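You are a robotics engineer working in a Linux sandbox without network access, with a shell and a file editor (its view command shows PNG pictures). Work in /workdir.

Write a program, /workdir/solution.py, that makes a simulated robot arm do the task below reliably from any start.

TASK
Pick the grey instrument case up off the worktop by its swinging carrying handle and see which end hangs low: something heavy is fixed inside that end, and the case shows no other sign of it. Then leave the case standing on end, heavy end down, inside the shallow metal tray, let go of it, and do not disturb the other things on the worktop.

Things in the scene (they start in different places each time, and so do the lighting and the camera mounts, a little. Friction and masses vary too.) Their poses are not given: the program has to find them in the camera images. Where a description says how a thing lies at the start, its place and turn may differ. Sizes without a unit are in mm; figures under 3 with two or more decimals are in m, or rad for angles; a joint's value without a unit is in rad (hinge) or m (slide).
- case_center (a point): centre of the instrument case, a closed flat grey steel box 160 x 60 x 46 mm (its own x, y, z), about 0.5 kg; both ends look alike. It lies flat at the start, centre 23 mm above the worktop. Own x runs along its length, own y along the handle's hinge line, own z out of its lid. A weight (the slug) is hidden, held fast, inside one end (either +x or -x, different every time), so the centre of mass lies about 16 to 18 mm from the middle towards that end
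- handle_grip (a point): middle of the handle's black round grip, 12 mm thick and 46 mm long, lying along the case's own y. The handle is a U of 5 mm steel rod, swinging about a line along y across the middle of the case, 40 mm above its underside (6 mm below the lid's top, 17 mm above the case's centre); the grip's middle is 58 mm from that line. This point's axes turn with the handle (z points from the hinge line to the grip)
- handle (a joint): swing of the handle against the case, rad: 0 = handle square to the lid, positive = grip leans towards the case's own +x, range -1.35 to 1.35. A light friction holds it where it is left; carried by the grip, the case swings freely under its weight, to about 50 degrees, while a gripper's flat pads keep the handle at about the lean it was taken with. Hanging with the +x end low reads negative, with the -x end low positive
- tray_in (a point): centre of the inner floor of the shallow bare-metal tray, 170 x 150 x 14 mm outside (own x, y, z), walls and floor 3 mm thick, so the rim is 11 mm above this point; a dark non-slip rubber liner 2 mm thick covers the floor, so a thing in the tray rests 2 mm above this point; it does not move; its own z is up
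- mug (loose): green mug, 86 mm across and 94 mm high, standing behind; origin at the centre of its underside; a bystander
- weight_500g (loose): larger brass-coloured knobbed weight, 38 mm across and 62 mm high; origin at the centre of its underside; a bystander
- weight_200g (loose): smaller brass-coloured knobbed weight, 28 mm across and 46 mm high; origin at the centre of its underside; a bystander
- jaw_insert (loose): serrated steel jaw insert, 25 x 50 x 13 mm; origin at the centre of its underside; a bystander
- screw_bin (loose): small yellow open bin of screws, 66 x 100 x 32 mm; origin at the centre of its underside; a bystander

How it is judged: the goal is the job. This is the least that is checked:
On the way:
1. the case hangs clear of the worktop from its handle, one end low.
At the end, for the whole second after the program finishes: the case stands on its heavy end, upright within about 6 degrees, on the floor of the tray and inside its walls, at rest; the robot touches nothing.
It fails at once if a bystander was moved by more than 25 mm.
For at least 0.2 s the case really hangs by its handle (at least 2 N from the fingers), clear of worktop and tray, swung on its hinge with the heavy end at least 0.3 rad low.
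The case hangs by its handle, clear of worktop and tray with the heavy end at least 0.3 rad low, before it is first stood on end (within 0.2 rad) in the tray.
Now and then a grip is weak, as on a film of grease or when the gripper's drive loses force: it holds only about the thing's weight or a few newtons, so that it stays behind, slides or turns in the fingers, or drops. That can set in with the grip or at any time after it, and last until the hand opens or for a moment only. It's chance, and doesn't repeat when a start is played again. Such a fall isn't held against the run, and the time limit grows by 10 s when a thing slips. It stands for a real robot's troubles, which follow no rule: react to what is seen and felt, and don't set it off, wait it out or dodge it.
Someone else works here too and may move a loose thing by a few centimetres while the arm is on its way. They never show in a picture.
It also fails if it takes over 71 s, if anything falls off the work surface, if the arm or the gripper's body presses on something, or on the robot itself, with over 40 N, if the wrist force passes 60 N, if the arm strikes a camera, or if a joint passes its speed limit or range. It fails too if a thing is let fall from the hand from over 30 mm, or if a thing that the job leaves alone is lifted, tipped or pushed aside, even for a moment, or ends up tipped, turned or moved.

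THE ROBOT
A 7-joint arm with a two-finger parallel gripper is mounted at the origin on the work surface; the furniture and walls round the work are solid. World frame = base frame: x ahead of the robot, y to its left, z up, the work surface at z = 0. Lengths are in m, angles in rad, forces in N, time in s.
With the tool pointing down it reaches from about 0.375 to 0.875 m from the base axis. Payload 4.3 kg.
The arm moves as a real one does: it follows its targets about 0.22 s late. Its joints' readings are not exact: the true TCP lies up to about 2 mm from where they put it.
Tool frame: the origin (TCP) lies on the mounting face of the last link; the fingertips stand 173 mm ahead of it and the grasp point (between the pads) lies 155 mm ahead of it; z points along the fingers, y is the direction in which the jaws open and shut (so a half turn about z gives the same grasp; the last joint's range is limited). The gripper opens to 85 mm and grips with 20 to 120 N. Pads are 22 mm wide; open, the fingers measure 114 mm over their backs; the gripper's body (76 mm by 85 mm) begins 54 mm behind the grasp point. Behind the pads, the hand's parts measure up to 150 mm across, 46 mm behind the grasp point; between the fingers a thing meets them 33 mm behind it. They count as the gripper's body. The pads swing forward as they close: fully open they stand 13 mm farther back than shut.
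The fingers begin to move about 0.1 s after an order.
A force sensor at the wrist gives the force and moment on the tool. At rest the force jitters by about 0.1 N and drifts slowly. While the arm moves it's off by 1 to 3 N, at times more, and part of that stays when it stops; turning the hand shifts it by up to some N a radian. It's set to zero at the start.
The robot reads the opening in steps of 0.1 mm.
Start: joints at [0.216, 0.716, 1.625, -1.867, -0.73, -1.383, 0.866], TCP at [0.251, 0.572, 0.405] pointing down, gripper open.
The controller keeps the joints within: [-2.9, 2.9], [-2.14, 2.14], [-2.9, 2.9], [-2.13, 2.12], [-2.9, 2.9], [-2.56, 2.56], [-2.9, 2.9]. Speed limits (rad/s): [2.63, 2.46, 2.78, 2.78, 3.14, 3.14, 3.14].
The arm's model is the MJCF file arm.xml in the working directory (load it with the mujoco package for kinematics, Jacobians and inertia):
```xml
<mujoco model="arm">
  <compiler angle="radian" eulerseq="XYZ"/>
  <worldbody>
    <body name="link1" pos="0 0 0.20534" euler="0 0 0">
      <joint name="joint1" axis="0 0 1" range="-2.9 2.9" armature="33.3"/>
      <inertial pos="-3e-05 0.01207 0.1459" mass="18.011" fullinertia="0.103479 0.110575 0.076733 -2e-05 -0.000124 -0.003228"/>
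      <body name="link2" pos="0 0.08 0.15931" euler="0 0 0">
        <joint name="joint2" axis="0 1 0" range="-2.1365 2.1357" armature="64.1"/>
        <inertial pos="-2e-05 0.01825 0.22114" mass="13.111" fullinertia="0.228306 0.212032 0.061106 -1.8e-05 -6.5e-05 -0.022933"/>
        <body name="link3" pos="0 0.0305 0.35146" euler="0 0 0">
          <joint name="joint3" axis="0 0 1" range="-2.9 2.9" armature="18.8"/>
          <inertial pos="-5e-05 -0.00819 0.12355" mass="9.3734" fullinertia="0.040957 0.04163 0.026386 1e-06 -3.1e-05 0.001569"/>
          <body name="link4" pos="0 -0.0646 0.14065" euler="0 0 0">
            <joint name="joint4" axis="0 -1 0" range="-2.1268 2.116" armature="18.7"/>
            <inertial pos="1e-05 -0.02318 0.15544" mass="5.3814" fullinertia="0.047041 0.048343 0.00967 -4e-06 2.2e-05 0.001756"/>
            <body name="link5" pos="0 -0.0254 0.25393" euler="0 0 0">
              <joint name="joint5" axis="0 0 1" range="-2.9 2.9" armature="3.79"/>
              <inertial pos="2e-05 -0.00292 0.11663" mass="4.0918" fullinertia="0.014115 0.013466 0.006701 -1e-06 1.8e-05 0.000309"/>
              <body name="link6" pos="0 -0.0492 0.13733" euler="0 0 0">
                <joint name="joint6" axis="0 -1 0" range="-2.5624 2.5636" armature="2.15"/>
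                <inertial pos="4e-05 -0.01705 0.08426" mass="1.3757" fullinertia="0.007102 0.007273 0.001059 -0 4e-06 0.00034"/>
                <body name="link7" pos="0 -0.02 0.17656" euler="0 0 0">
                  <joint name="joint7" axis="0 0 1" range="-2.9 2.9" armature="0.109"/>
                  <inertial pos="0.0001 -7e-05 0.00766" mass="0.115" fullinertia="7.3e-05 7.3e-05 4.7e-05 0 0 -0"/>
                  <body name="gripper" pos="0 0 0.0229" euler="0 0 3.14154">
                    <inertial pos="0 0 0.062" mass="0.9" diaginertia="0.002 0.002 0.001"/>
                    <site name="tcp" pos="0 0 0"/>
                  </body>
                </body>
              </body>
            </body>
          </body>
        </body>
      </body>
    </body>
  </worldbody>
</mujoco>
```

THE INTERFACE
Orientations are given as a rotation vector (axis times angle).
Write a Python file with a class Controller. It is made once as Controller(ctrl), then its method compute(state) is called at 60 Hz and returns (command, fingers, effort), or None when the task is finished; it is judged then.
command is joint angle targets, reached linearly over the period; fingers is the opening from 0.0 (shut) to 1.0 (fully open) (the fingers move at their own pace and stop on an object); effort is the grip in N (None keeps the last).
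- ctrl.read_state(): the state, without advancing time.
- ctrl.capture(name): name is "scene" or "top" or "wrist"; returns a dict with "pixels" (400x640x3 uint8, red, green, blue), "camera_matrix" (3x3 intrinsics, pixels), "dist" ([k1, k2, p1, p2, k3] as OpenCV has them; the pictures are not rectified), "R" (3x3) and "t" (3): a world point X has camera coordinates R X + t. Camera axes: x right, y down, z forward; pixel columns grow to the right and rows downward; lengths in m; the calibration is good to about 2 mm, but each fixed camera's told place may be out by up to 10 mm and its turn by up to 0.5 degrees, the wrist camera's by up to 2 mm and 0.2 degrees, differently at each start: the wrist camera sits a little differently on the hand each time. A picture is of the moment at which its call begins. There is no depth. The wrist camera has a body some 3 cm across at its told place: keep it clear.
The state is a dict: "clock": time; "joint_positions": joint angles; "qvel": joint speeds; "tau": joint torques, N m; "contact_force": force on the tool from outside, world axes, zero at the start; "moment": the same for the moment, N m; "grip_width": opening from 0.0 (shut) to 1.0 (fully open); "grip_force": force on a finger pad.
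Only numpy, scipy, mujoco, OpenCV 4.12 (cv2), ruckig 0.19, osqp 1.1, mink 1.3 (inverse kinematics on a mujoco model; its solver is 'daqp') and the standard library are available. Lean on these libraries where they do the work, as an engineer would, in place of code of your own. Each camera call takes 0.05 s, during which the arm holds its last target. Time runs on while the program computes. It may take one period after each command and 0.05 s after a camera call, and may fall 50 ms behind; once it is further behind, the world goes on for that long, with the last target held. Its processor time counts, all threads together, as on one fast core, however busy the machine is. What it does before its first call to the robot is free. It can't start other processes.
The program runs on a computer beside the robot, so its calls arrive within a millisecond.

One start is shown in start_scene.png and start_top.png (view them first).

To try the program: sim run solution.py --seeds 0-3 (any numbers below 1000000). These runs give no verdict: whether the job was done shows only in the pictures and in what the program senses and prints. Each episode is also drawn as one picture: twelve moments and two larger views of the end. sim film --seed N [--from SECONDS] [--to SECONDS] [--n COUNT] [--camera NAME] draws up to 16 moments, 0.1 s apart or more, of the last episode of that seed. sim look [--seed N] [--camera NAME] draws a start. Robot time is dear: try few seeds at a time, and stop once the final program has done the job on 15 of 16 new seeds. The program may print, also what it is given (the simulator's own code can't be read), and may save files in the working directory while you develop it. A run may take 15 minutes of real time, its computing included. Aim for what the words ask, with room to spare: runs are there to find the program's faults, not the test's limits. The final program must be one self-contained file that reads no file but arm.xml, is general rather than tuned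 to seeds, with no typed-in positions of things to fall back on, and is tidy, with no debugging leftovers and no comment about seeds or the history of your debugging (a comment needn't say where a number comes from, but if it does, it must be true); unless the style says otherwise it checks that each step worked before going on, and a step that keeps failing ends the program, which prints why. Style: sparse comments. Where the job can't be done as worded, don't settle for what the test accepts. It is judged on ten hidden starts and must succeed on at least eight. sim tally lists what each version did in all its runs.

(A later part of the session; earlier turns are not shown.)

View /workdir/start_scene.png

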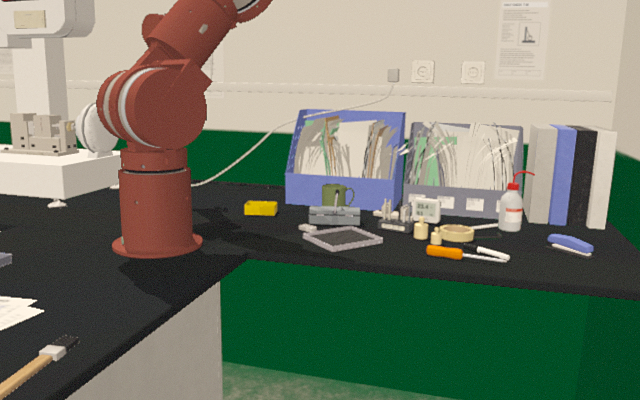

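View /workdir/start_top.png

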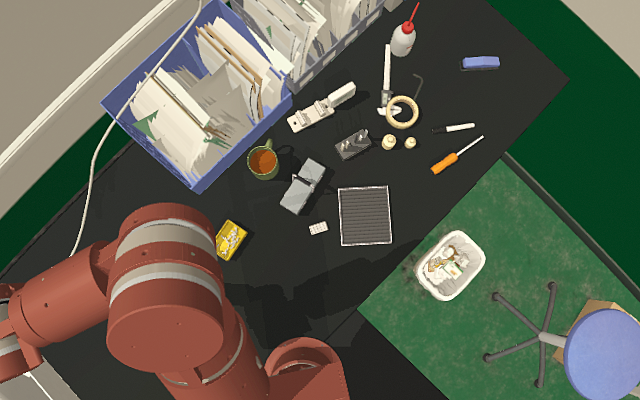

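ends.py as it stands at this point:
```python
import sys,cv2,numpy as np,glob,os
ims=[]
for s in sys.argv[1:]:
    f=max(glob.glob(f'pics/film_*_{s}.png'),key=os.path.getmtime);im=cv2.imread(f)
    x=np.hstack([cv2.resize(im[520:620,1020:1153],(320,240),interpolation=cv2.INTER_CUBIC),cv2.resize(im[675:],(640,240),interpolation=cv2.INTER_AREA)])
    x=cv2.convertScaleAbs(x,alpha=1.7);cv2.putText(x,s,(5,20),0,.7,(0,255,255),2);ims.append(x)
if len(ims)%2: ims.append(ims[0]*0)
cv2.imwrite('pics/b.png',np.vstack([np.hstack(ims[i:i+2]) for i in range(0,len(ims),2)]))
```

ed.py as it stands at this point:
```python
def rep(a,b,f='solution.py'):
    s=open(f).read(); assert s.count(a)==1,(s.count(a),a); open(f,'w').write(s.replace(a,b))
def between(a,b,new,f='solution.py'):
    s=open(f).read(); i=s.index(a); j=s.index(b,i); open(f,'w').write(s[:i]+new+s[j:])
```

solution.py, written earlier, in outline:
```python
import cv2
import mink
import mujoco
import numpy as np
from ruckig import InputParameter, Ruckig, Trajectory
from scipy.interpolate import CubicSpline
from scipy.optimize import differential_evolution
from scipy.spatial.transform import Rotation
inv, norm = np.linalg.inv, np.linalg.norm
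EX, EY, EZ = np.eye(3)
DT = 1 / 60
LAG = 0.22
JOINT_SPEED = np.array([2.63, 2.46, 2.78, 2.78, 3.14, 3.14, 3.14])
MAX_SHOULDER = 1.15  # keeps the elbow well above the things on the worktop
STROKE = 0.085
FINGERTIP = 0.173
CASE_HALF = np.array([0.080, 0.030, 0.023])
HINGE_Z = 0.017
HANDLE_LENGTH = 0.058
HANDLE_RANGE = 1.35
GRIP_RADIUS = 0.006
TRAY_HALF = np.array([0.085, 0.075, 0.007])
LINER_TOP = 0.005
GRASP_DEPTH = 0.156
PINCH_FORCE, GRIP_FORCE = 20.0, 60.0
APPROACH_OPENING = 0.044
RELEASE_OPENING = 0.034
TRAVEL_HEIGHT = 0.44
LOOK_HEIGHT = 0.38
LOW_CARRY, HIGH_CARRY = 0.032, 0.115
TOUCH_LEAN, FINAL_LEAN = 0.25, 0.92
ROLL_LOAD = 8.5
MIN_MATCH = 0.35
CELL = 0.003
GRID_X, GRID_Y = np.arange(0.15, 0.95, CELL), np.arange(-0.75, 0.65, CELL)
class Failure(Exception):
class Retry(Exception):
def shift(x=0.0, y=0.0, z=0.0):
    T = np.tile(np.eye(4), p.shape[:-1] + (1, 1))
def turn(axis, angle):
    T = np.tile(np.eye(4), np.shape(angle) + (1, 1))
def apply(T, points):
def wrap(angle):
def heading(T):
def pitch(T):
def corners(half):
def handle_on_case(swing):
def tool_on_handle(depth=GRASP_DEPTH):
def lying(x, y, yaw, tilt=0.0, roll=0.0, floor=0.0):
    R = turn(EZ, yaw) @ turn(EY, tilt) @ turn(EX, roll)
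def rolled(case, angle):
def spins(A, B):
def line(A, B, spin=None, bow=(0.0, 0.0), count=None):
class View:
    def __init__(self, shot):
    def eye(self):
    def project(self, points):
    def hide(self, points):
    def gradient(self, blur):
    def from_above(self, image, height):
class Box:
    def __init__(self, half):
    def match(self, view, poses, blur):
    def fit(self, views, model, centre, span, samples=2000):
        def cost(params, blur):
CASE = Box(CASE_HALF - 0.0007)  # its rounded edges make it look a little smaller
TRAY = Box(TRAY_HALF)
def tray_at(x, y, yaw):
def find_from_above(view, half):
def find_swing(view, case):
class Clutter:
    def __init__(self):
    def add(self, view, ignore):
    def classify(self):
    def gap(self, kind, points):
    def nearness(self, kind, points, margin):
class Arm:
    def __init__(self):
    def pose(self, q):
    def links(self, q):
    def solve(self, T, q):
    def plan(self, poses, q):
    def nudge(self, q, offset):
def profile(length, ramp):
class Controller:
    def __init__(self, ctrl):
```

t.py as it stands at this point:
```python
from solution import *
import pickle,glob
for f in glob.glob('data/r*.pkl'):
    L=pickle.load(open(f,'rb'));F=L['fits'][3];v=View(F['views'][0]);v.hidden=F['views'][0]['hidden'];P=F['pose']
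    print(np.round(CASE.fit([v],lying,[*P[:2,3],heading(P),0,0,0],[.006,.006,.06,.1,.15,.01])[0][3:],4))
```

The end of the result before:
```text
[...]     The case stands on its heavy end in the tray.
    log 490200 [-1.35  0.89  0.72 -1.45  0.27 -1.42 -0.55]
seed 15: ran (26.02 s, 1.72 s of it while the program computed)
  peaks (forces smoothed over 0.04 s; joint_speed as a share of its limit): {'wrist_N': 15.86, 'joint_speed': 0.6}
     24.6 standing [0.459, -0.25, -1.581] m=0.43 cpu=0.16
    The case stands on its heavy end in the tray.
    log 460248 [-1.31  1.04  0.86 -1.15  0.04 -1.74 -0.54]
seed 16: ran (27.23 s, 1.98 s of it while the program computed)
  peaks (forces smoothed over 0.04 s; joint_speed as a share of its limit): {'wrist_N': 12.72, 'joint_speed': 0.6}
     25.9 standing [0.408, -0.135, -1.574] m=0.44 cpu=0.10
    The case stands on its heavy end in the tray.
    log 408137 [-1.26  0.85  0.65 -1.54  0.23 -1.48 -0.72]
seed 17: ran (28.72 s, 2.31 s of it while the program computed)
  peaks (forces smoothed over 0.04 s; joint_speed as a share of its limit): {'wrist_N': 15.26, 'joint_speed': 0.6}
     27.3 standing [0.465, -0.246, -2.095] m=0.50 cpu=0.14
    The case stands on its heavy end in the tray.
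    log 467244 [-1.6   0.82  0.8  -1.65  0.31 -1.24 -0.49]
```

```bash
cd /workdir; grep -E 'seed.*ran|slid|held \[1\.[3-9]' o.txt | cut -c1-80; python ends.py 10 11 12 13 14 15 16 17; sed -n '/^class Controller/,$p' solution.py
```

View /workdir/pics/b.png

```text
seed 10: ran (26.5 s, 1.93 s of it while the program computed)
      6.2 slid [0.514, 0.013, -1.557] m=0.76 cpu=0.13
      7.5 slid [0.514, 0.013, -1.556] m=0.73 cpu=0.14
      8.9 slid [0.514, 0.013, -1.556] m=0.70 cpu=0.13
     22.8 held [1.496, -0.049, 0.0, 0.001, 0.0, -0.015] m=0.64 cpu=0.12
     22.8 held [1.497, -0.078, -0.002, 0.001, 0.0, -0.016] m=0.64 cpu=0.22
seed 11: ran (31.82 s, 2.35 s of it while the program computed)
      6.3 slid [0.517, 0.151, -1.377] m=0.73 cpu=0.15
      7.8 slid [0.518, 0.151, -1.378] m=0.72 cpu=0.14
      9.2 slid [0.518, 0.151, -1.376] m=0.70 cpu=0.13
     28.3 held [1.531, -0.064, -0.001, 0.002, 0.001, -0.01] m=0.66 cpu=0.13
     28.3 held [1.533, -0.041, 0.001, 0.002, 0.001, -0.008] m=0.66 cpu=0.29
seed 12: ran (28.5 s, 2.07 s of it while the program computed)
      6.4 slid [0.417, 0.146, -1.16] m=0.77 cpu=0.15
      7.8 slid [0.417, 0.147, -1.16] m=0.75 cpu=0.14
      9.2 slid [0.417, 0.146, -1.161] m=0.73 cpu=0.12
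     24.9 held [1.609, -0.04, 0.001, 0.003, 0.001, -0.02] m=0.51 cpu=0.14
     24.9 held [1.614, -0.058, 0.0, 0.003, 0.002, -0.023] m=0.51 cpu=0.22
seed 13: ran (27.62 s, 2.21 s of it while the program computed)
      5.9 slid [0.461, 0.056, -2.071] m=0.69 cpu=0.13
      7.3 slid [0.461, 0.056, -2.066] m=0.72 cpu=0.12
      8.7 slid [0.461, 0.056, -2.069] m=0.71 cpu=0.20
     24.0 held [1.51, 0.036, 0.002, 0.0, -0.003, 0.02] m=0.51 cpu=0.13
     24.0 held [1.514, -0.018, -0.0, -0.0, -0.002, 0.023] m=0.51 cpu=0.22
seed 14: ran (28.13 s, 2.17 s of it while the program computed)
      6.5 slid [0.384, 0.186, -0.931] m=0.65 cpu=0.14
      7.8 slid [0.384, 0.186, -0.928] m=0.69 cpu=0.14
      9.1 slid [0.384, 0.186, -0.929] m=0.67 cpu=0.13
     24.3 held [1.542, -0.065, -0.0, 0.002, 0.002, -0.016] m=0.62 cpu=0.14
     24.3 held [1.526, -0.068, -0.001, 0.003, 0.001, -0.021] m=0.62 cpu=0.24
seed 15: ran (26.02 s, 1.72 s of it while the program computed)
      5.9 slid [0.514, -0.006, -1.628] m=0.69 cpu=0.12
      7.3 slid [0.514, -0.006, -1.628] m=0.70 cpu=0.14
      8.6 slid [0.514, -0.007, -1.63] m=0.67 cpu=0.13
     22.4 held [1.502, 0.012, 0.002, 0.002, 0.002, 0.002] m=0.58 cpu=0.13
     22.4 held [1.505, -0.022, 0.0, 0.002, 0.002, 0.0] m=0.58 cpu=0.22
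seed 16: ran (27.23 s, 1.98 s of it while the program computed)
      5.8 slid [0.474, 0.086, -1.972] m=0.71 cpu=0.13
      7.2 slid [0.474, 0.086, -1.973] m=0.68 cpu=0.18
      8.7 slid [0.475, 0.086, -1.974] m=0.64 cpu=0.13
     23.7 held [1.567, -0.0, 0.0, 0.003, 0.003, -0.015] m=0.56 cpu=0.17
     23.7 held [1.567, -0.028, -0.001, 0.003, 0.002, -0.012] m=0.56 cpu=0.23
seed 17: ran (28.72 s, 2.31 s of it while the program computed)
      6.9 slid [0.436, 0.188, -2.296] m=0.76 cpu=0.12
      8.3 slid [0.437, 0.188, -2.294] m=0.74 cpu=0.12
      9.6 slid [0.437, 0.188, -2.295] m=0.72 cpu=0.13
     25.1 held [1.505, 0.005, 0.003, 0.002, 0.002, -0.019] m=0.59 cpu=0.16
     25.1 held [1.513, -0.055, -0.0, 0.003, 0.002, -0.025] m=0.59 cpu=0.22
class Controller:
    def __init__(self, ctrl):
        self.ctrl = ctrl
        self.arm = Arm()
        self.clutter = Clutter()
        self.camera_error = {}
        self.state = ctrl.read_state()
        self.q = np.array(self.state["joint_positions"])
        self.force = np.zeros(3)
        self.opening, self.effort = STROKE, GRIP_FORCE
        self.tray = self.case = self.wrist_eye = None
        self.swing = self.last_squeeze = 0.0
        self.holding = self.disturbed = self.raising = False
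        self.flip = np.eye(4)
        self.script = self.run()

    def compute(self, state):
        self.state = state
        self.force += 0.4 * (np.asarray(state["contact_force"]) - self.force)
        try:
            next(self.script)
        except StopIteration:
            return None
        except (Failure, Retry) as why:
            print(f"Giving up: {why}")
            return None
        return self.q, self.opening / STROKE, self.effort

    @property
    def target(self):
        return self.arm.pose(self.q)

    @property
    def tool(self):
        return self.arm.pose(self.state["joint_positions"])

    @property
    def width(self):
        return self.state["grip_width"] * STROKE

    def run(self):
        yield from self.survey()
        for _ in range(5):
            try:
                yield from self.take_handle()
                yield from self.lift()
                yield from self.carry()
                yield from self.stand_up()
            except Retry as why:
                print(f"Attempt broken off at {self.state['clock']:.1f} s: {why}")
                yield from self.put_down()
            yield from self.let_go()
            if self.raising and self.stands_in_tray():
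                print("The case stands on its heavy end in the tray.")
                return
            self.case = rolled(self.case, -pitch(self.case))
            self.raising = False
        raise Failure("five attempts did not stand the case in the tray")

    # ------------------------------------------------------------ moving

    def tick(self):
        yield
        if self.state["grip_force"] > 0.3:
            self.last_squeeze = self.state["clock"]
        if self.holding and (self.width < GRIP_RADIUS or self.state["clock"] - self.last_squeeze > 0.3):
            self.holding = False
            raise Retry("the handle slipped out of the fingers")

    def wait(self, seconds):
        for _ in range(round(seconds / DT)):
            yield from self.tick()

    def follow(self, poses, speed=0.3, spin_rate=1.8, ramp=0.35, limit=18.0, settle=0.4):
        path = self.arm.plan(poses, self.q)
        if path is None:
            raise Retry("a move is out of reach")
        turns = Rotation.from_matrix(poses[:, :3, :3])
        steps = np.max([norm(np.diff(poses[:, :3, 3], axis=0), axis=1) / speed,
                        (turns[1:] * turns[:-1].inv()).magnitude() / spin_rate,
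                        (np.abs(np.diff(path, axis=0)) / (0.6 * JOINT_SPEED)).max(1)], 0)
        knots = np.r_[0, np.cumsum(steps + 1e-4)]
        before = self.force.copy()
        sent = [self.q] * round(1.5 * LAG / DT)
        for q in CubicSpline(knots, path)(profile(knots[-1], ramp) + [knots[-1]] * round(settle / DT)):
            self.q = q
            sent = sent[1:] + [q]
            yield from self.tick()
            if norm(self.force - before) > limit:
                for self.q in reversed(sent):
                    yield
                raise Retry("the hand met resistance")

    def creep(self, velocity, distance, arrived):
        """Move slowly until arrived() holds; returns whether it did."""
        start = self.q
        for t in np.arange(0, distance / norm(velocity), DT):
            self.q = self.arm.nudge(start, t * velocity)
            yield from self.tick()
            if arrived():
                self.q = self.arm.nudge(start, (t - 0.7 * LAG) * velocity)
                return True
        return False

    def move(self, goal, **options):
        yield from self.follow(line(self.target, goal), **options)

    def easiest_turn(self, goal, then):
        """Tool poses to goal, turning the way that stirs the arm least and leaves `then` in reach."""
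        start, options = self.target, []
        for spin in spins(start, goal):
            poses = line(start, goal, spin)
            path = self.arm.plan(np.concatenate([poses, line(goal, then)]), self.q)
            if path is not None:
                options.append((np.abs(np.diff(path, axis=0)).sum(0) @ [1, 3, 1, 1, 1, 1, 0.3], poses))
        return min(options, key=lambda option: option[0])[1] if options else None

    def set_fingers(self, opening):
        self.opening, self.effort = opening, PINCH_FORCE
        yield from self.wait(0.2)
        for _ in range(20):
            before = self.width
            yield from self.wait(0.1)
            if abs(self.width - before) < 3e-4:
                return

    # ------------------------------------------------------------ looking

    def look(self, name):
        self.state = self.ctrl.read_state()
        view = View(self.ctrl.capture(name))
        view.t += view.R @ self.camera_error.get(name, np.zeros(3))
        tool = self.tool
        if name == "wrist":
            self.wrist_eye = apply(inv(tool), view.eye[None])
            for side in (-1, 1):
                pad = shift(0, side * (self.width / 2 + 0.005), 0.148)
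                joint = shift(0, side * (self.width / 2 + 0.016), 0.124)
                knuckle = shift(0, side * 0.035, 0.095)
                view.hide(apply(tool @ pad, corners([0.012, 0.008, 0.026])))
                view.hide(np.r_[apply(tool @ joint, corners([0.018, 0.018, 0.010])),
                                apply(tool @ knuckle, corners([0.022, 0.037, 0.012]))])
        elif name == "top":
            ring = turn(EZ, np.arange(12) * np.pi / 6)[:, :3, 0]
            chain = np.r_[self.arm.links(self.state["joint_positions"]), apply(tool, 0.24 * EZ[None])]
            for a, b in zip(chain, chain[1:]):
                view.hide(np.r_[a + 0.115 * ring, b + 0.115 * ring])
        return view

    def survey(self):
        """Find the tray and the case, and align the fixed cameras with the wrist camera on the tray."""
        views = {name: self.look(name) for name in ("top", "scene")}
        guess, match = find_from_above(views["top"], TRAY_HALF)
        if match < MIN_MATCH:
            raise Failure("no tray in the top picture")
        bearing = np.arctan2(guess[1], guess[0])
        above = shift(*guess[:2], TRAVEL_HEIGHT) @ turn(EZ, bearing - np.pi / 2) @ tool_on_handle(0.0)
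        yield from self.move(above, speed=0.45, ramp=0.45, settle=0.5)
        found, match = TRAY.fit([self.look("wrist")], tray_at, guess, [0.03, 0.03, 0.1], 800)
        if match < MIN_MATCH:
            raise Failure("the wrist camera does not confirm the tray")
        self.tray = tray_at(*found)
        for name, view in views.items():
            def displaced(u, v, axes=view.R[:2]):
                return shift(*axes.T @ [u, v]) @ self.tray
            error, _ = TRAY.fit([view], displaced, [0, 0], [0.03, 0.03], 300)
            self.camera_error[name] = error @ view.R[:2]
            view.t[:2] += error
        for view in (views["top"], self.look("top")):
            guess, match = find_from_above(view, CASE_HALF)
            if match > 0.45 or self.case is None:
                self.case = lying(*guess)
            self.clutter.add(view, [(self.tray, TRAY_HALF), (self.case, CASE_HALF)])
        self.clutter.classify()

    def see_lying(self, reach, twist, askew=False):
        """Update the pose of the lying case and its handle; returns how far the grip was off."""
        before = (self.case @ handle_on_case(self.swing))[:3, 3]
        wrist = self.look("wrist")
        guess = [*self.case[:2, 3], heading(self.case)]
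        rest = inv(shift(*guess[:2]) @ turn(EZ, guess[2])) @ self.case

        def slid(x, y, yaw):
            return shift(x, y) @ turn(EZ, yaw) @ rest

        if askew:
            # After a fall it may rest partly on the tray's rim.
            found, _ = CASE.fit([wrist, self.look("scene")], lying, [*guess, 0, 0, 0.003],
                                [reach, reach, twist, 0.15, 0.15, 0.003], 8000)
            found, match = CASE.fit([wrist], lying, [*found[:5], TRAY_HALF[2]],
                                    [0.006, 0.006, 0.06, 0.1, 0.15, TRAY_HALF[2]])
            case = lying(*found)
        else:
            found, match = CASE.fit([wrist], slid, guess, [reach, reach, twist], 3000)
            case = slid(*found)
        if match < MIN_MATCH:
            return None
        self.case, swing = case, find_swing(wrist, case)
        if swing is None:
            return None
        self.swing = swing
        return norm((case @ handle_on_case(swing))[:3, 3] - before)

    def see_held(self, expected, spread):
        """Update the pose of the held case; returns how far the grip has slid towards the fingertips."""
        view = self.look("wrist")
        grip = self.tool @ inv(tool_on_handle()) @ self.flip

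        def held(tilt, lean, x, y, z, roll):
            swing = pitch(grip) + lean - tilt
            return grip @ shift(x, y, z) @ turn(EX, roll) @ turn(EY, lean) @ inv(handle_on_case(swing))

        centre = [expected, 0, 0, 0, 0, 0]
        found, match = CASE.fit([view], held, centre, [spread, 0.08, 0.003, 0.005, 0.004, 0.02])
        loose, loose_match = CASE.fit([view], held, centre, [spread, 0.5, 0.003, 0.012, 0.018, 0.1], 5000)
        if loose_match > match + 0.03:
            found, match = loose, loose_match
        if match < 0.7 * MIN_MATCH:
            raise Retry("the case is not seen in the hand")
        self.case, self.swing = held(*found), pitch(grip) + found[1] - found[0]
        return -found[4]

    def stands_in_tray(self):
        def standing(x, y, yaw):
            return shift(x, y, LINER_TOP + CASE_HALF[0]) @ turn(EZ, yaw) @ turn(EY, np.pi / 2)

        upright = rolled(self.case, np.pi / 2 - pitch(self.case))
        found, match = CASE.fit([self.look("wrist")], standing, [*upright[:2, 3], heading(upright)],
                                [0.025, 0.025, 0.25])
        outline = apply(inv(self.tray) @ standing(*found), corners(CASE_HALF))[:, :2]
        return match > 0.8 * MIN_MATCH and (np.abs(outline) < TRAY_HALF[:2] - 0.003).all()

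    # ------------------------------------------------------------ taking the handle

    def hover_over_case(self):
        """Go above the case, with the wrist camera on a side where it has room."""
        yaw, options = heading(self.case), []
        for case in (lying(*self.case[:2, 3], yaw), lying(*self.case[:2, 3], yaw + np.pi)):
            grasp = case @ handle_on_case(0.0) @ tool_on_handle()
            room = self.clutter.gap("tall", apply(grasp, self.wrist_eye))[0]
            outward = grasp[:2, 0] @ grasp[:2, 3]
            options.append((min(room, 0.04) + 0.002 * outward, case, grasp))
        for _, case, grasp in sorted(options, key=lambda option: -option[0]):
            poses = self.easiest_turn(shift(z=LOOK_HEIGHT - grasp[2, 3]) @ grasp, grasp)
            if poses is not None:
                self.case = case
                yield from self.follow(poses)
                return
        raise Failure("the case is out of reach")

    def locate_case(self):
        self.opening = STROKE
        for _ in range(2):
            yield from self.hover_over_case()
            expected = self.case[:2, 3]
            if self.see_lying(0.07, 0.6, self.disturbed) is not None and norm(self.case[:2, 3] - expected) < 0.04:
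                return
        aside = turn(EZ, -0.8) @ shift(z=0.1) @ self.target
        yield from self.move(aside, speed=0.45)
        self.case = lying(*find_from_above(self.look("top"), CASE_HALF)[0])
        yield from self.hover_over_case()
        if self.see_lying(0.03, 0.3, self.disturbed) is None:
            raise Failure("the case is not found lying with its handle up")

    def grasp_pose(self):
        """Along the handle if that is near upright, else square to the lid with the tips clear of it."""
        handle = self.case @ handle_on_case(self.swing)
        if abs(self.swing) < 0.45:
            return handle @ tool_on_handle()
        above_lid = handle_on_case(self.swing)[2, 3] - CASE_HALF[2]
        return handle @ turn(EY, -self.swing) @ tool_on_handle(max(GRASP_DEPTH, FINGERTIP + 0.010 - above_lid))

    def take_handle(self):
        self.flip = np.eye(4)
        yield from self.locate_case()
        for _ in range(6):
            self.opening = APPROACH_OPENING
            yield from self.move(self.grasp_pose() @ shift(z=-0.045), speed=0.2)
            moved = self.see_lying(0.05, 0.5)
            if moved is None:
                raise Retry("the case is no longer under the hand")
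            if moved > 0.008:
                continue
            yield from self.move(self.grasp_pose(), speed=0.07, ramp=0.2, limit=8.0)
            if abs(self.swing) >= 0.45:
                yield from self.right_handle()
            else:
                moved = self.see_lying(0.04, 0.4)
                if moved is not None and moved < 0.006:
                    break
            yield from self.move(self.target @ shift(z=-0.045), speed=0.15, settle=0.0)
        else:
            raise Retry("the fingers could not be placed round the handle")
        yield from self.pinch()
        self.holding = True

    def pinch(self):
        """Close lightly: a hard squeeze would press the handle down against the worktop."""
        yield from self.set_fingers(2 * GRIP_RADIUS + 0.008)
        yield from self.set_fingers(0.0)
        if abs(self.width - 2 * GRIP_RADIUS) > 0.004:
            raise Retry("the fingers did not close on the grip")

    def about_hinge(self, angle):
        hinge = self.case @ shift(z=HINGE_Z)
        return hinge @ turn(EY, np.linspace(0, angle, 8)) @ inv(hinge) @ self.target

    def right_handle(self):
        """Turn a fallen handle part of the way up, then guide it upright between loose fingers."""
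        swing, lean = self.swing, 0.0
        if abs(swing) > 0.8:
            lean = -np.copysign(0.5, swing)
            if abs(swing) > 1.0:
                yield from self.reach_lid()
            yield from self.pinch()
            yield from self.follow(self.about_hinge(lean), speed=0.12, ramp=0.25, limit=30.0, settle=0.25)
            swing += lean
        yield from self.set_fingers(2 * GRIP_RADIUS + 0.007)
        # The pads draw back as they push, so that their friction helps the grip up.
        s = np.linspace(1, 0, 12)
        swings = s * swing - (1 - s) * np.copysign(0.1, swing)
        poses = (self.case @ handle_on_case(swings) @ turn(EY, s * lean - swings)
                 @ tool_on_handle(GRASP_DEPTH + 0.008 - 0.012 * s ** 2))
        yield from self.follow(np.r_[[self.target], poses], speed=0.07, spin_rate=0.45, ramp=0.2, settle=0.2)
        self.swing = 0.0
        yield from self.set_fingers(APPROACH_OPENING)

    def reach_lid(self):
        """Bring the fingertips just above the lid, backing off if they feel it."""
        yield from self.set_fingers(2 * GRIP_RADIUS + 0.012)
        up, free = self.case[:3, 2], self.force.copy()
        gap = (inv(self.case) @ self.target @ shift(z=FINGERTIP))[2, 3] - CASE_HALF[2]
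        if (yield from self.creep(-0.004 * up, gap - 0.003, lambda: (self.force - free) @ up > 2.0)):
            touching = np.array(self.state["joint_positions"])
            height = self.tool[2, 3]
            yield from self.creep(0.02 * up, 0.012, lambda: self.tool[2, 3] > height + 0.001)
            self.q = self.arm.nudge(touching, 0.002 * up)
            yield from self.wait(0.6)
        else:
            self.q = self.arm.nudge(self.q, 0.001 * up)

    # ------------------------------------------------------------ carrying

    def lift(self):
        hang = HANDLE_LENGTH + np.hypot(CASE_HALF[0], CASE_HALF[2] + HINGE_Z)
        upright = self.about_hinge(-pitch(self.case) - self.swing)
        yield from self.move(shift(z=0.008) @ self.target, speed=0.05, ramp=0.15, limit=30.0, settle=0.15)
        self.effort = GRIP_FORCE
        yield from self.follow(shift(z=np.linspace(0.008, 0.02, len(upright))) @ upright,
                               speed=0.12, ramp=0.2, limit=30.0, settle=0.0)
        grip = (self.target @ shift(z=GRASP_DEPTH))[:2, 3]
        up = shift(*grip, LOW_CARRY + hang) @ turn(EZ, heading(self.case)) @ tool_on_handle()
        yield from self.move(up, speed=0.05, settle=0.6)
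        self.see_held(0.0, 1.1)
        for _ in range(4):
            before = pitch(self.case)
            yield from self.tick()
            slid = self.see_held(0.0, 1.1)
            if abs(pitch(self.case) - before) < 0.1:
                break
        else:
            raise Retry("the hanging case does not come to rest")
        if abs(pitch(self.case)) < 0.4 or self.lowest() < 0.008:
            raise Retry("the case does not hang clear with one end low")
        self.point_x_down()
        if slid > 0.009 or self.state["grip_force"] < 0.25 * GRIP_FORCE:
            raise Retry("the grip is too weak for carrying")

    def point_x_down(self):
        """Relabel the ends of the case so that +x is the low one."""
        if pitch(self.case) < 0:
            half_turn = turn(EZ, np.pi)
            self.flip, self.case, self.swing = self.flip @ half_turn, self.case @ half_turn, -self.swing

    def lowest(self):
        return apply(self.case, corners(CASE_HALF))[:, 2].min()

    def roll_path(self, case, swing, tool, tilt, lean):
        """Tool poses that roll the case on its low edge to this tilt, the tool ending at this lean."""
        hold = inv(case @ handle_on_case(swing)) @ tool
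        roll = tilt - pitch(case)
        fold = lean - pitch(tool @ inv(tool_on_handle()) @ self.flip) - roll
        s = np.linspace(0, 1, 16)
        return rolled(case, s * roll) @ handle_on_case(swing + s * fold) @ hold

    def placements(self):
        """(cost, tool poses of the roll) for each way the standing case could face."""
        tilt = pitch(self.case) + 0.7 * TOUCH_LEAN  # hinge friction takes the case along with the handle
        for yaw in np.arange(0, 2 * np.pi, np.pi / 12):
            ground = shift(*self.tray[:2, 3], LINER_TOP) @ turn(EZ, yaw)
            case = rolled(ground @ shift(z=CASE_HALF[0]) @ turn(EY, np.pi / 2), tilt - np.pi / 2)
            tool = case @ handle_on_case(TOUCH_LEAN - tilt) @ self.flip @ tool_on_handle()
            poses = self.roll_path(case, TOUCH_LEAN - tilt, tool, np.pi / 2, FINAL_LEAN)
            wrist = poses[-1] @ shift(z=-0.27)
            if norm(wrist[:2, 3]) < 0.42:
                continue
            hand, arm, behind = (apply(ground, np.outer(np.linspace(*stretch, 6), EX))
                                 for stretch in ((0.1, 0.22), (0.2, 0.42), (-0.2, -0.1)))
            near = self.clutter.nearness
            cost = (3 * near("raised", hand, 0.07).mean() + 8 * near("tall", arm, 0.15).max()
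                    + 2 * near("any", behind, 0.06).max() + 5 * near("edge", behind, 0.1).max())
            yield cost, poses

    def carry(self):
        self.clutter.add(self.look("top"), [(self.tray, TRAY_HALF)])
        self.clutter.classify()
        start = self.target
        in_hand = inv(self.tool) @ self.case
        body = apply(in_hand, CASE.points)
        fallen = apply(rolled(in_hand, -pitch(self.case)), CASE.points)
        routes = []
        for cost, roll in sorted(self.placements(), key=lambda option: option[0])[:8]:
            goal = shift(z=LOW_CARRY - LINER_TOP) @ roll[0]
            side = np.cross(EZ, goal[:3, 3] - start[:3, 3])[:2]
            for spin in spins(start, goal):
                for bow in np.linspace(-0.12, 0.12, 9):
                    poses = line(start, goal, spin, bow * side / norm(side), 50)
                    camera = apply(poses, self.wrist_eye + 0.015 * EX)[:, 0]
                    gap = np.minimum(self.clutter.gap("raised", apply(poses, body)).min(1),
                                     self.clutter.gap("tall", camera))
                    tight = gap.min() < min(0.015, gap[0] - 0.004)
                    crowding = (12 * np.mean(np.maximum(1 - gap / 0.06, 0) ** 2)
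                                + self.clutter.nearness("any", apply(poses, fallen), 0.03).max(1).mean())
                    routes.append((cost + crowding + 10 * tight + 0.25 * abs(spin) + 3 * abs(bow),
                                   tight, poses, roll))
        for _, tight, poses, roll in sorted(routes, key=lambda route: route[0]):
            legs = [poses]
            if tight:
                high = shift(z=HIGH_CARRY - LOW_CARRY) @ poses
                legs = [line(start, high[0]), high, line(high[-1], poses[-1])]
            rest = [line(poses[-1], roll[0]), roll, line(roll[-1], roll[-1] @ shift(z=-0.07))]
            path = self.arm.plan(np.concatenate(legs + rest), self.q)
            if path is not None and np.abs(np.diff(path[-sum(map(len, rest)):], axis=0)).max() < 0.15:
                break
        else:
            raise Retry("no way into the tray is in reach")
        self.disturbed = True
        try:
            for poses in legs:
                yield from self.follow(poses, speed=0.16, spin_rate=1.1, ramp=0.6)
        finally:
            self.case = self.tool @ in_hand

    # ------------------------------------------------------------ setting down

    def touch_down(self, floor):
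        """Lower the case until its low edge bears; returns the force felt while it hung."""
        gap = self.lowest() - floor
        if gap > 0.008:
            yield from self.move(shift(z=0.006 - gap) @ self.target, speed=0.04, ramp=0.25, limit=6.0)
        hanging = self.force.copy()
        if not (yield from self.creep(-0.006 * EZ, 0.024, lambda: self.force[2] - hanging[2] > 2.0)):
            raise Retry("the case did not meet the ground")
        return hanging

    def roll(self, tilt, lean, hanging):
        """Roll the case on its low edge, giving way so that the edge keeps a steady load."""
        poses = self.roll_path(self.case, self.swing, self.target, tilt, lean)
        path = self.arm.plan(poses, self.q)
        if path is None:
            raise Retry("the roll is out of reach")
        start, angle = self.case, tilt - pitch(self.case)
        length = max(abs(angle) / 0.22, 0.5)
        spline = CubicSpline(np.linspace(0, length, len(path)), path)
        give = 0.0
        for t in profile(length, 0.6) + [length] * 25:
            self.case = rolled(start, angle * t / length)
            load = self.force[2] - hanging[2]
            give = np.clip(give + 4e-4 * np.clip(load - ROLL_LOAD, -10, 15) * DT, -0.004, 0.012)
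            self.q = self.arm.nudge(spline(t), give * EZ)
            yield from self.tick()
            if norm(self.force - hanging) > 38:
                raise Retry("the case jammed while it was rolled")

    def set_edge_down(self, floor):
        in_hand = inv(self.tool) @ self.case
        hanging = yield from self.touch_down(floor)
        self.case = self.target @ in_hand
        return hanging

    def stand_up(self):
        yield from self.wait(0.3)
        self.see_held(0.85, 0.35)
        hanging = yield from self.set_edge_down(LINER_TOP)
        self.raising = True
        for tolerance in (0.08, 0.12, 0.16):
            yield from self.roll(np.pi / 2, FINAL_LEAN, hanging)
            self.see_held(1.25, 0.5)
            if abs(pitch(self.case) - np.pi / 2) < tolerance:
                return
        raise Retry("the case does not come upright")

    def put_down(self):
        """Lay the case flat if it is still held with an end raised."""
        try:
            yield from self.wait(0.4)
            if not self.holding:
                return
            tilt = pitch(self.case)
            self.see_held(tilt, 0.5 if abs(tilt) > 0.4 else 1.0)
            self.point_x_down()
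            hanging = self.force - 4.0 * EZ
            if self.lowest() > LINER_TOP + 0.004:
                hanging = yield from self.set_edge_down(LINER_TOP)
            if 0.2 < pitch(self.case) < 1.35:
                over_rim = norm(self.case[:2, 3] - self.tray[:2, 3]) < 0.17
                yield from self.roll(0.26 if over_rim else 0.11, 0.0, hanging)
        except Retry as why:
            if self.holding and pitch(self.case) > 0.35:
                raise Failure(f"the case cannot be put down: {why}") from None

    def let_go(self):
        self.holding = False
        yield from self.set_fingers(max(self.opening, RELEASE_OPENING))
        if self.width < RELEASE_OPENING - 0.005:
            raise Failure("the fingers do not open")
        yield from self.move(self.target @ shift(z=-0.07), speed=0.1)
```

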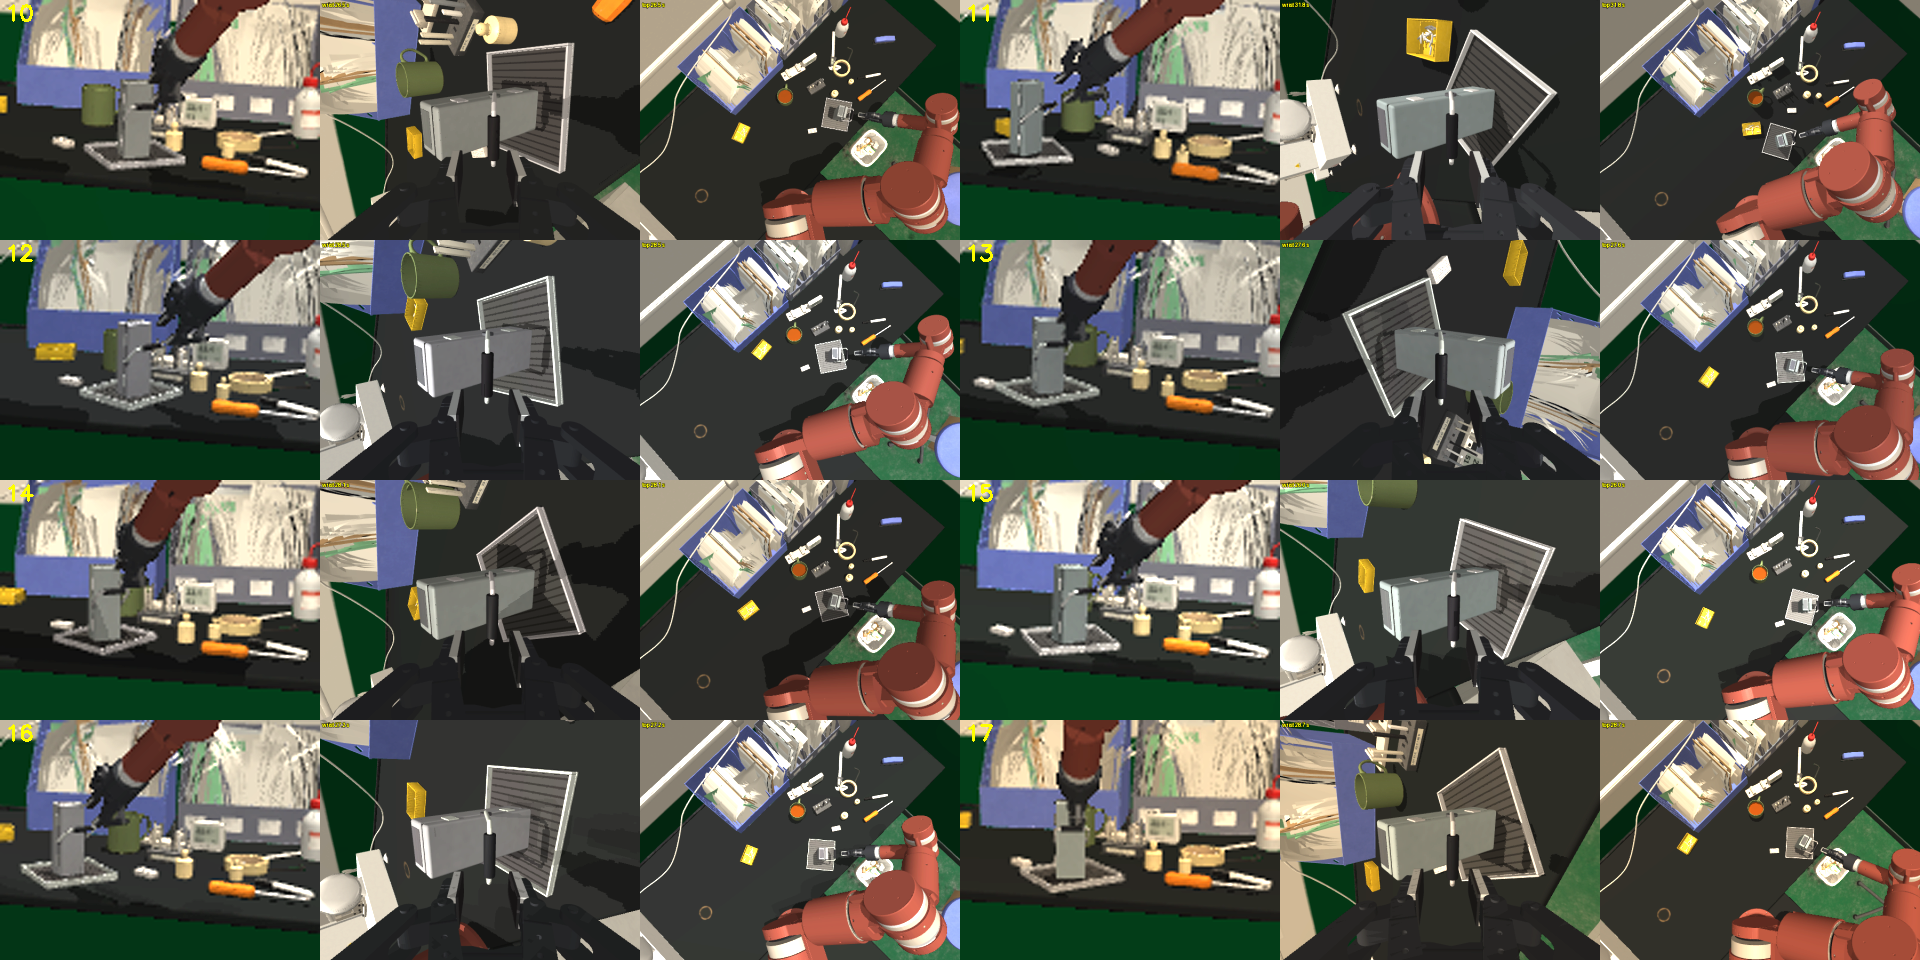

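```bash
cd /workdir; python - <<'E'
from ed import *
rep("tight = gap.min() < min(0.015, gap[0] - 0.004)","tight = gap.min() < np.clip(gap[0] - 0.004, 0.006, 0.022)")
rep("self.holding = self.disturbed = self.raising","self.holding = self.raising")
rep("        self.disturbed = True\n","")
rep('''        for _ in range(5):
            try:
''','''        for attempt in range(5):
            try:
                yield from self.locate_case(askew=attempt > 0)
''')
rep("        yield from self.locate_case()\n","")
rep("def locate_case(self):","def locate_case(self, askew):")
rep("0.6, self.disturbed)","0.6, askew)")
rep("0.3, self.disturbed)","0.3, askew)")
rep("self.see_lying(0.05, 0.5)","self.see_lying(0.06, 0.5)")
between("    def set_edge_down","    def stand_up","")
between("    def touch_down","        if gap > 0.008",'''    def touch_down(self):
        """Lower the case until its low edge bears; returns the force felt while it hung."""
        in_hand = inv(self.tool) @ self.case
        gap = self.lowest() - LINER_TOP
''')
rep('''meet the ground")
''','''meet the ground")
        self.case = self.target @ in_hand
''')
s=open('solution.py').read().replace("self.set_edge_down(LINER_TOP)","self.touch_down()");open('solution.py','w').write(s)
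E
cat > t.py <<'E'
from solution import *
import pickle,glob,time
rng=np.random.default_rng(1);fs=sorted(glob.glob('data/r*.pkl'));res=[]
class Ct:
    def read_state(s): return {'joint_positions':np.array([0.216,0.716,1.625,-1.867,-0.73,-1.383,0.866])}
class K(Controller):
    tool=Controller.target
    def look(s,n): return None
    def follow(s,poses,**k):
        p=s.arm.plan(poses,s.q)
        if p is None: raise Retry('reach')
        s.q=p[-1];s.P.append(p);yield
for n in range(150):
    L=pickle.load(open(fs[n%len(fs)],'rb'))
    if not L['maps'] or 'edge' not in L['maps'][0][0] or L['maps'][0][0]['any'].shape[0]!=len(GRID_Y): continue
    c=K(Ct());c.P=[];c.clutter.gaps=L['maps'][0][0];c.clutter.add=lambda *a:0;c.clutter.classify=lambda:0
    c.tray=L['fits'][0]['pose'];c.wrist_eye=np.array([[.078,-.005,.031]]);p=L['fits'][3]['pose'][:2,3]+rng.uniform(-.05,.05,2);c.case=lying(*p,rng.uniform(0,np.pi))
    if c.clutter.gap('raised',apply(c.case,CASE.points)).min()<.01: continue
    try:
        g=c.tray[:2,3];list(c.move(shift(*g,TRAVEL_HEIGHT)@turn(EZ,np.arctan2(g[1],g[0])-np.pi/2)@tool_on_handle(0.)))
        st='hover';list(c.hover_over_case());c.swing=rng.uniform(-.4,.4);st='grasp';list(c.move(c.grasp_pose()@shift(z=-.045)));list(c.move(c.grasp_pose()))
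        st='lift';list(c.move(shift(*p,.179)@turn(EZ,heading(c.case))@tool_on_handle()));c.swing=rng.choice([-.78,.78]);c.case=c.target@inv(tool_on_handle())@inv(handle_on_case(c.swing));c.point_x_down()
        st='carry';t=time.time();k=len(c.P);list(c.carry());P=np.concatenate(c.P);res.append((time.time()-t,len(c.P)-k,P[:,1].max(),abs(P[:,2]).max()))
    except Exception as e: print(n,st,repr(e),p,norm(p),c.swing,c.q.round(2))
r=np.array(res);print(len(r),r.mean(0),r.max(0))
E
python t.py
```

```text
66 [0.60203224 1.09090909 0.72287592 1.625     ] [1.58001089 3.         1.00932118 1.625     ]
```

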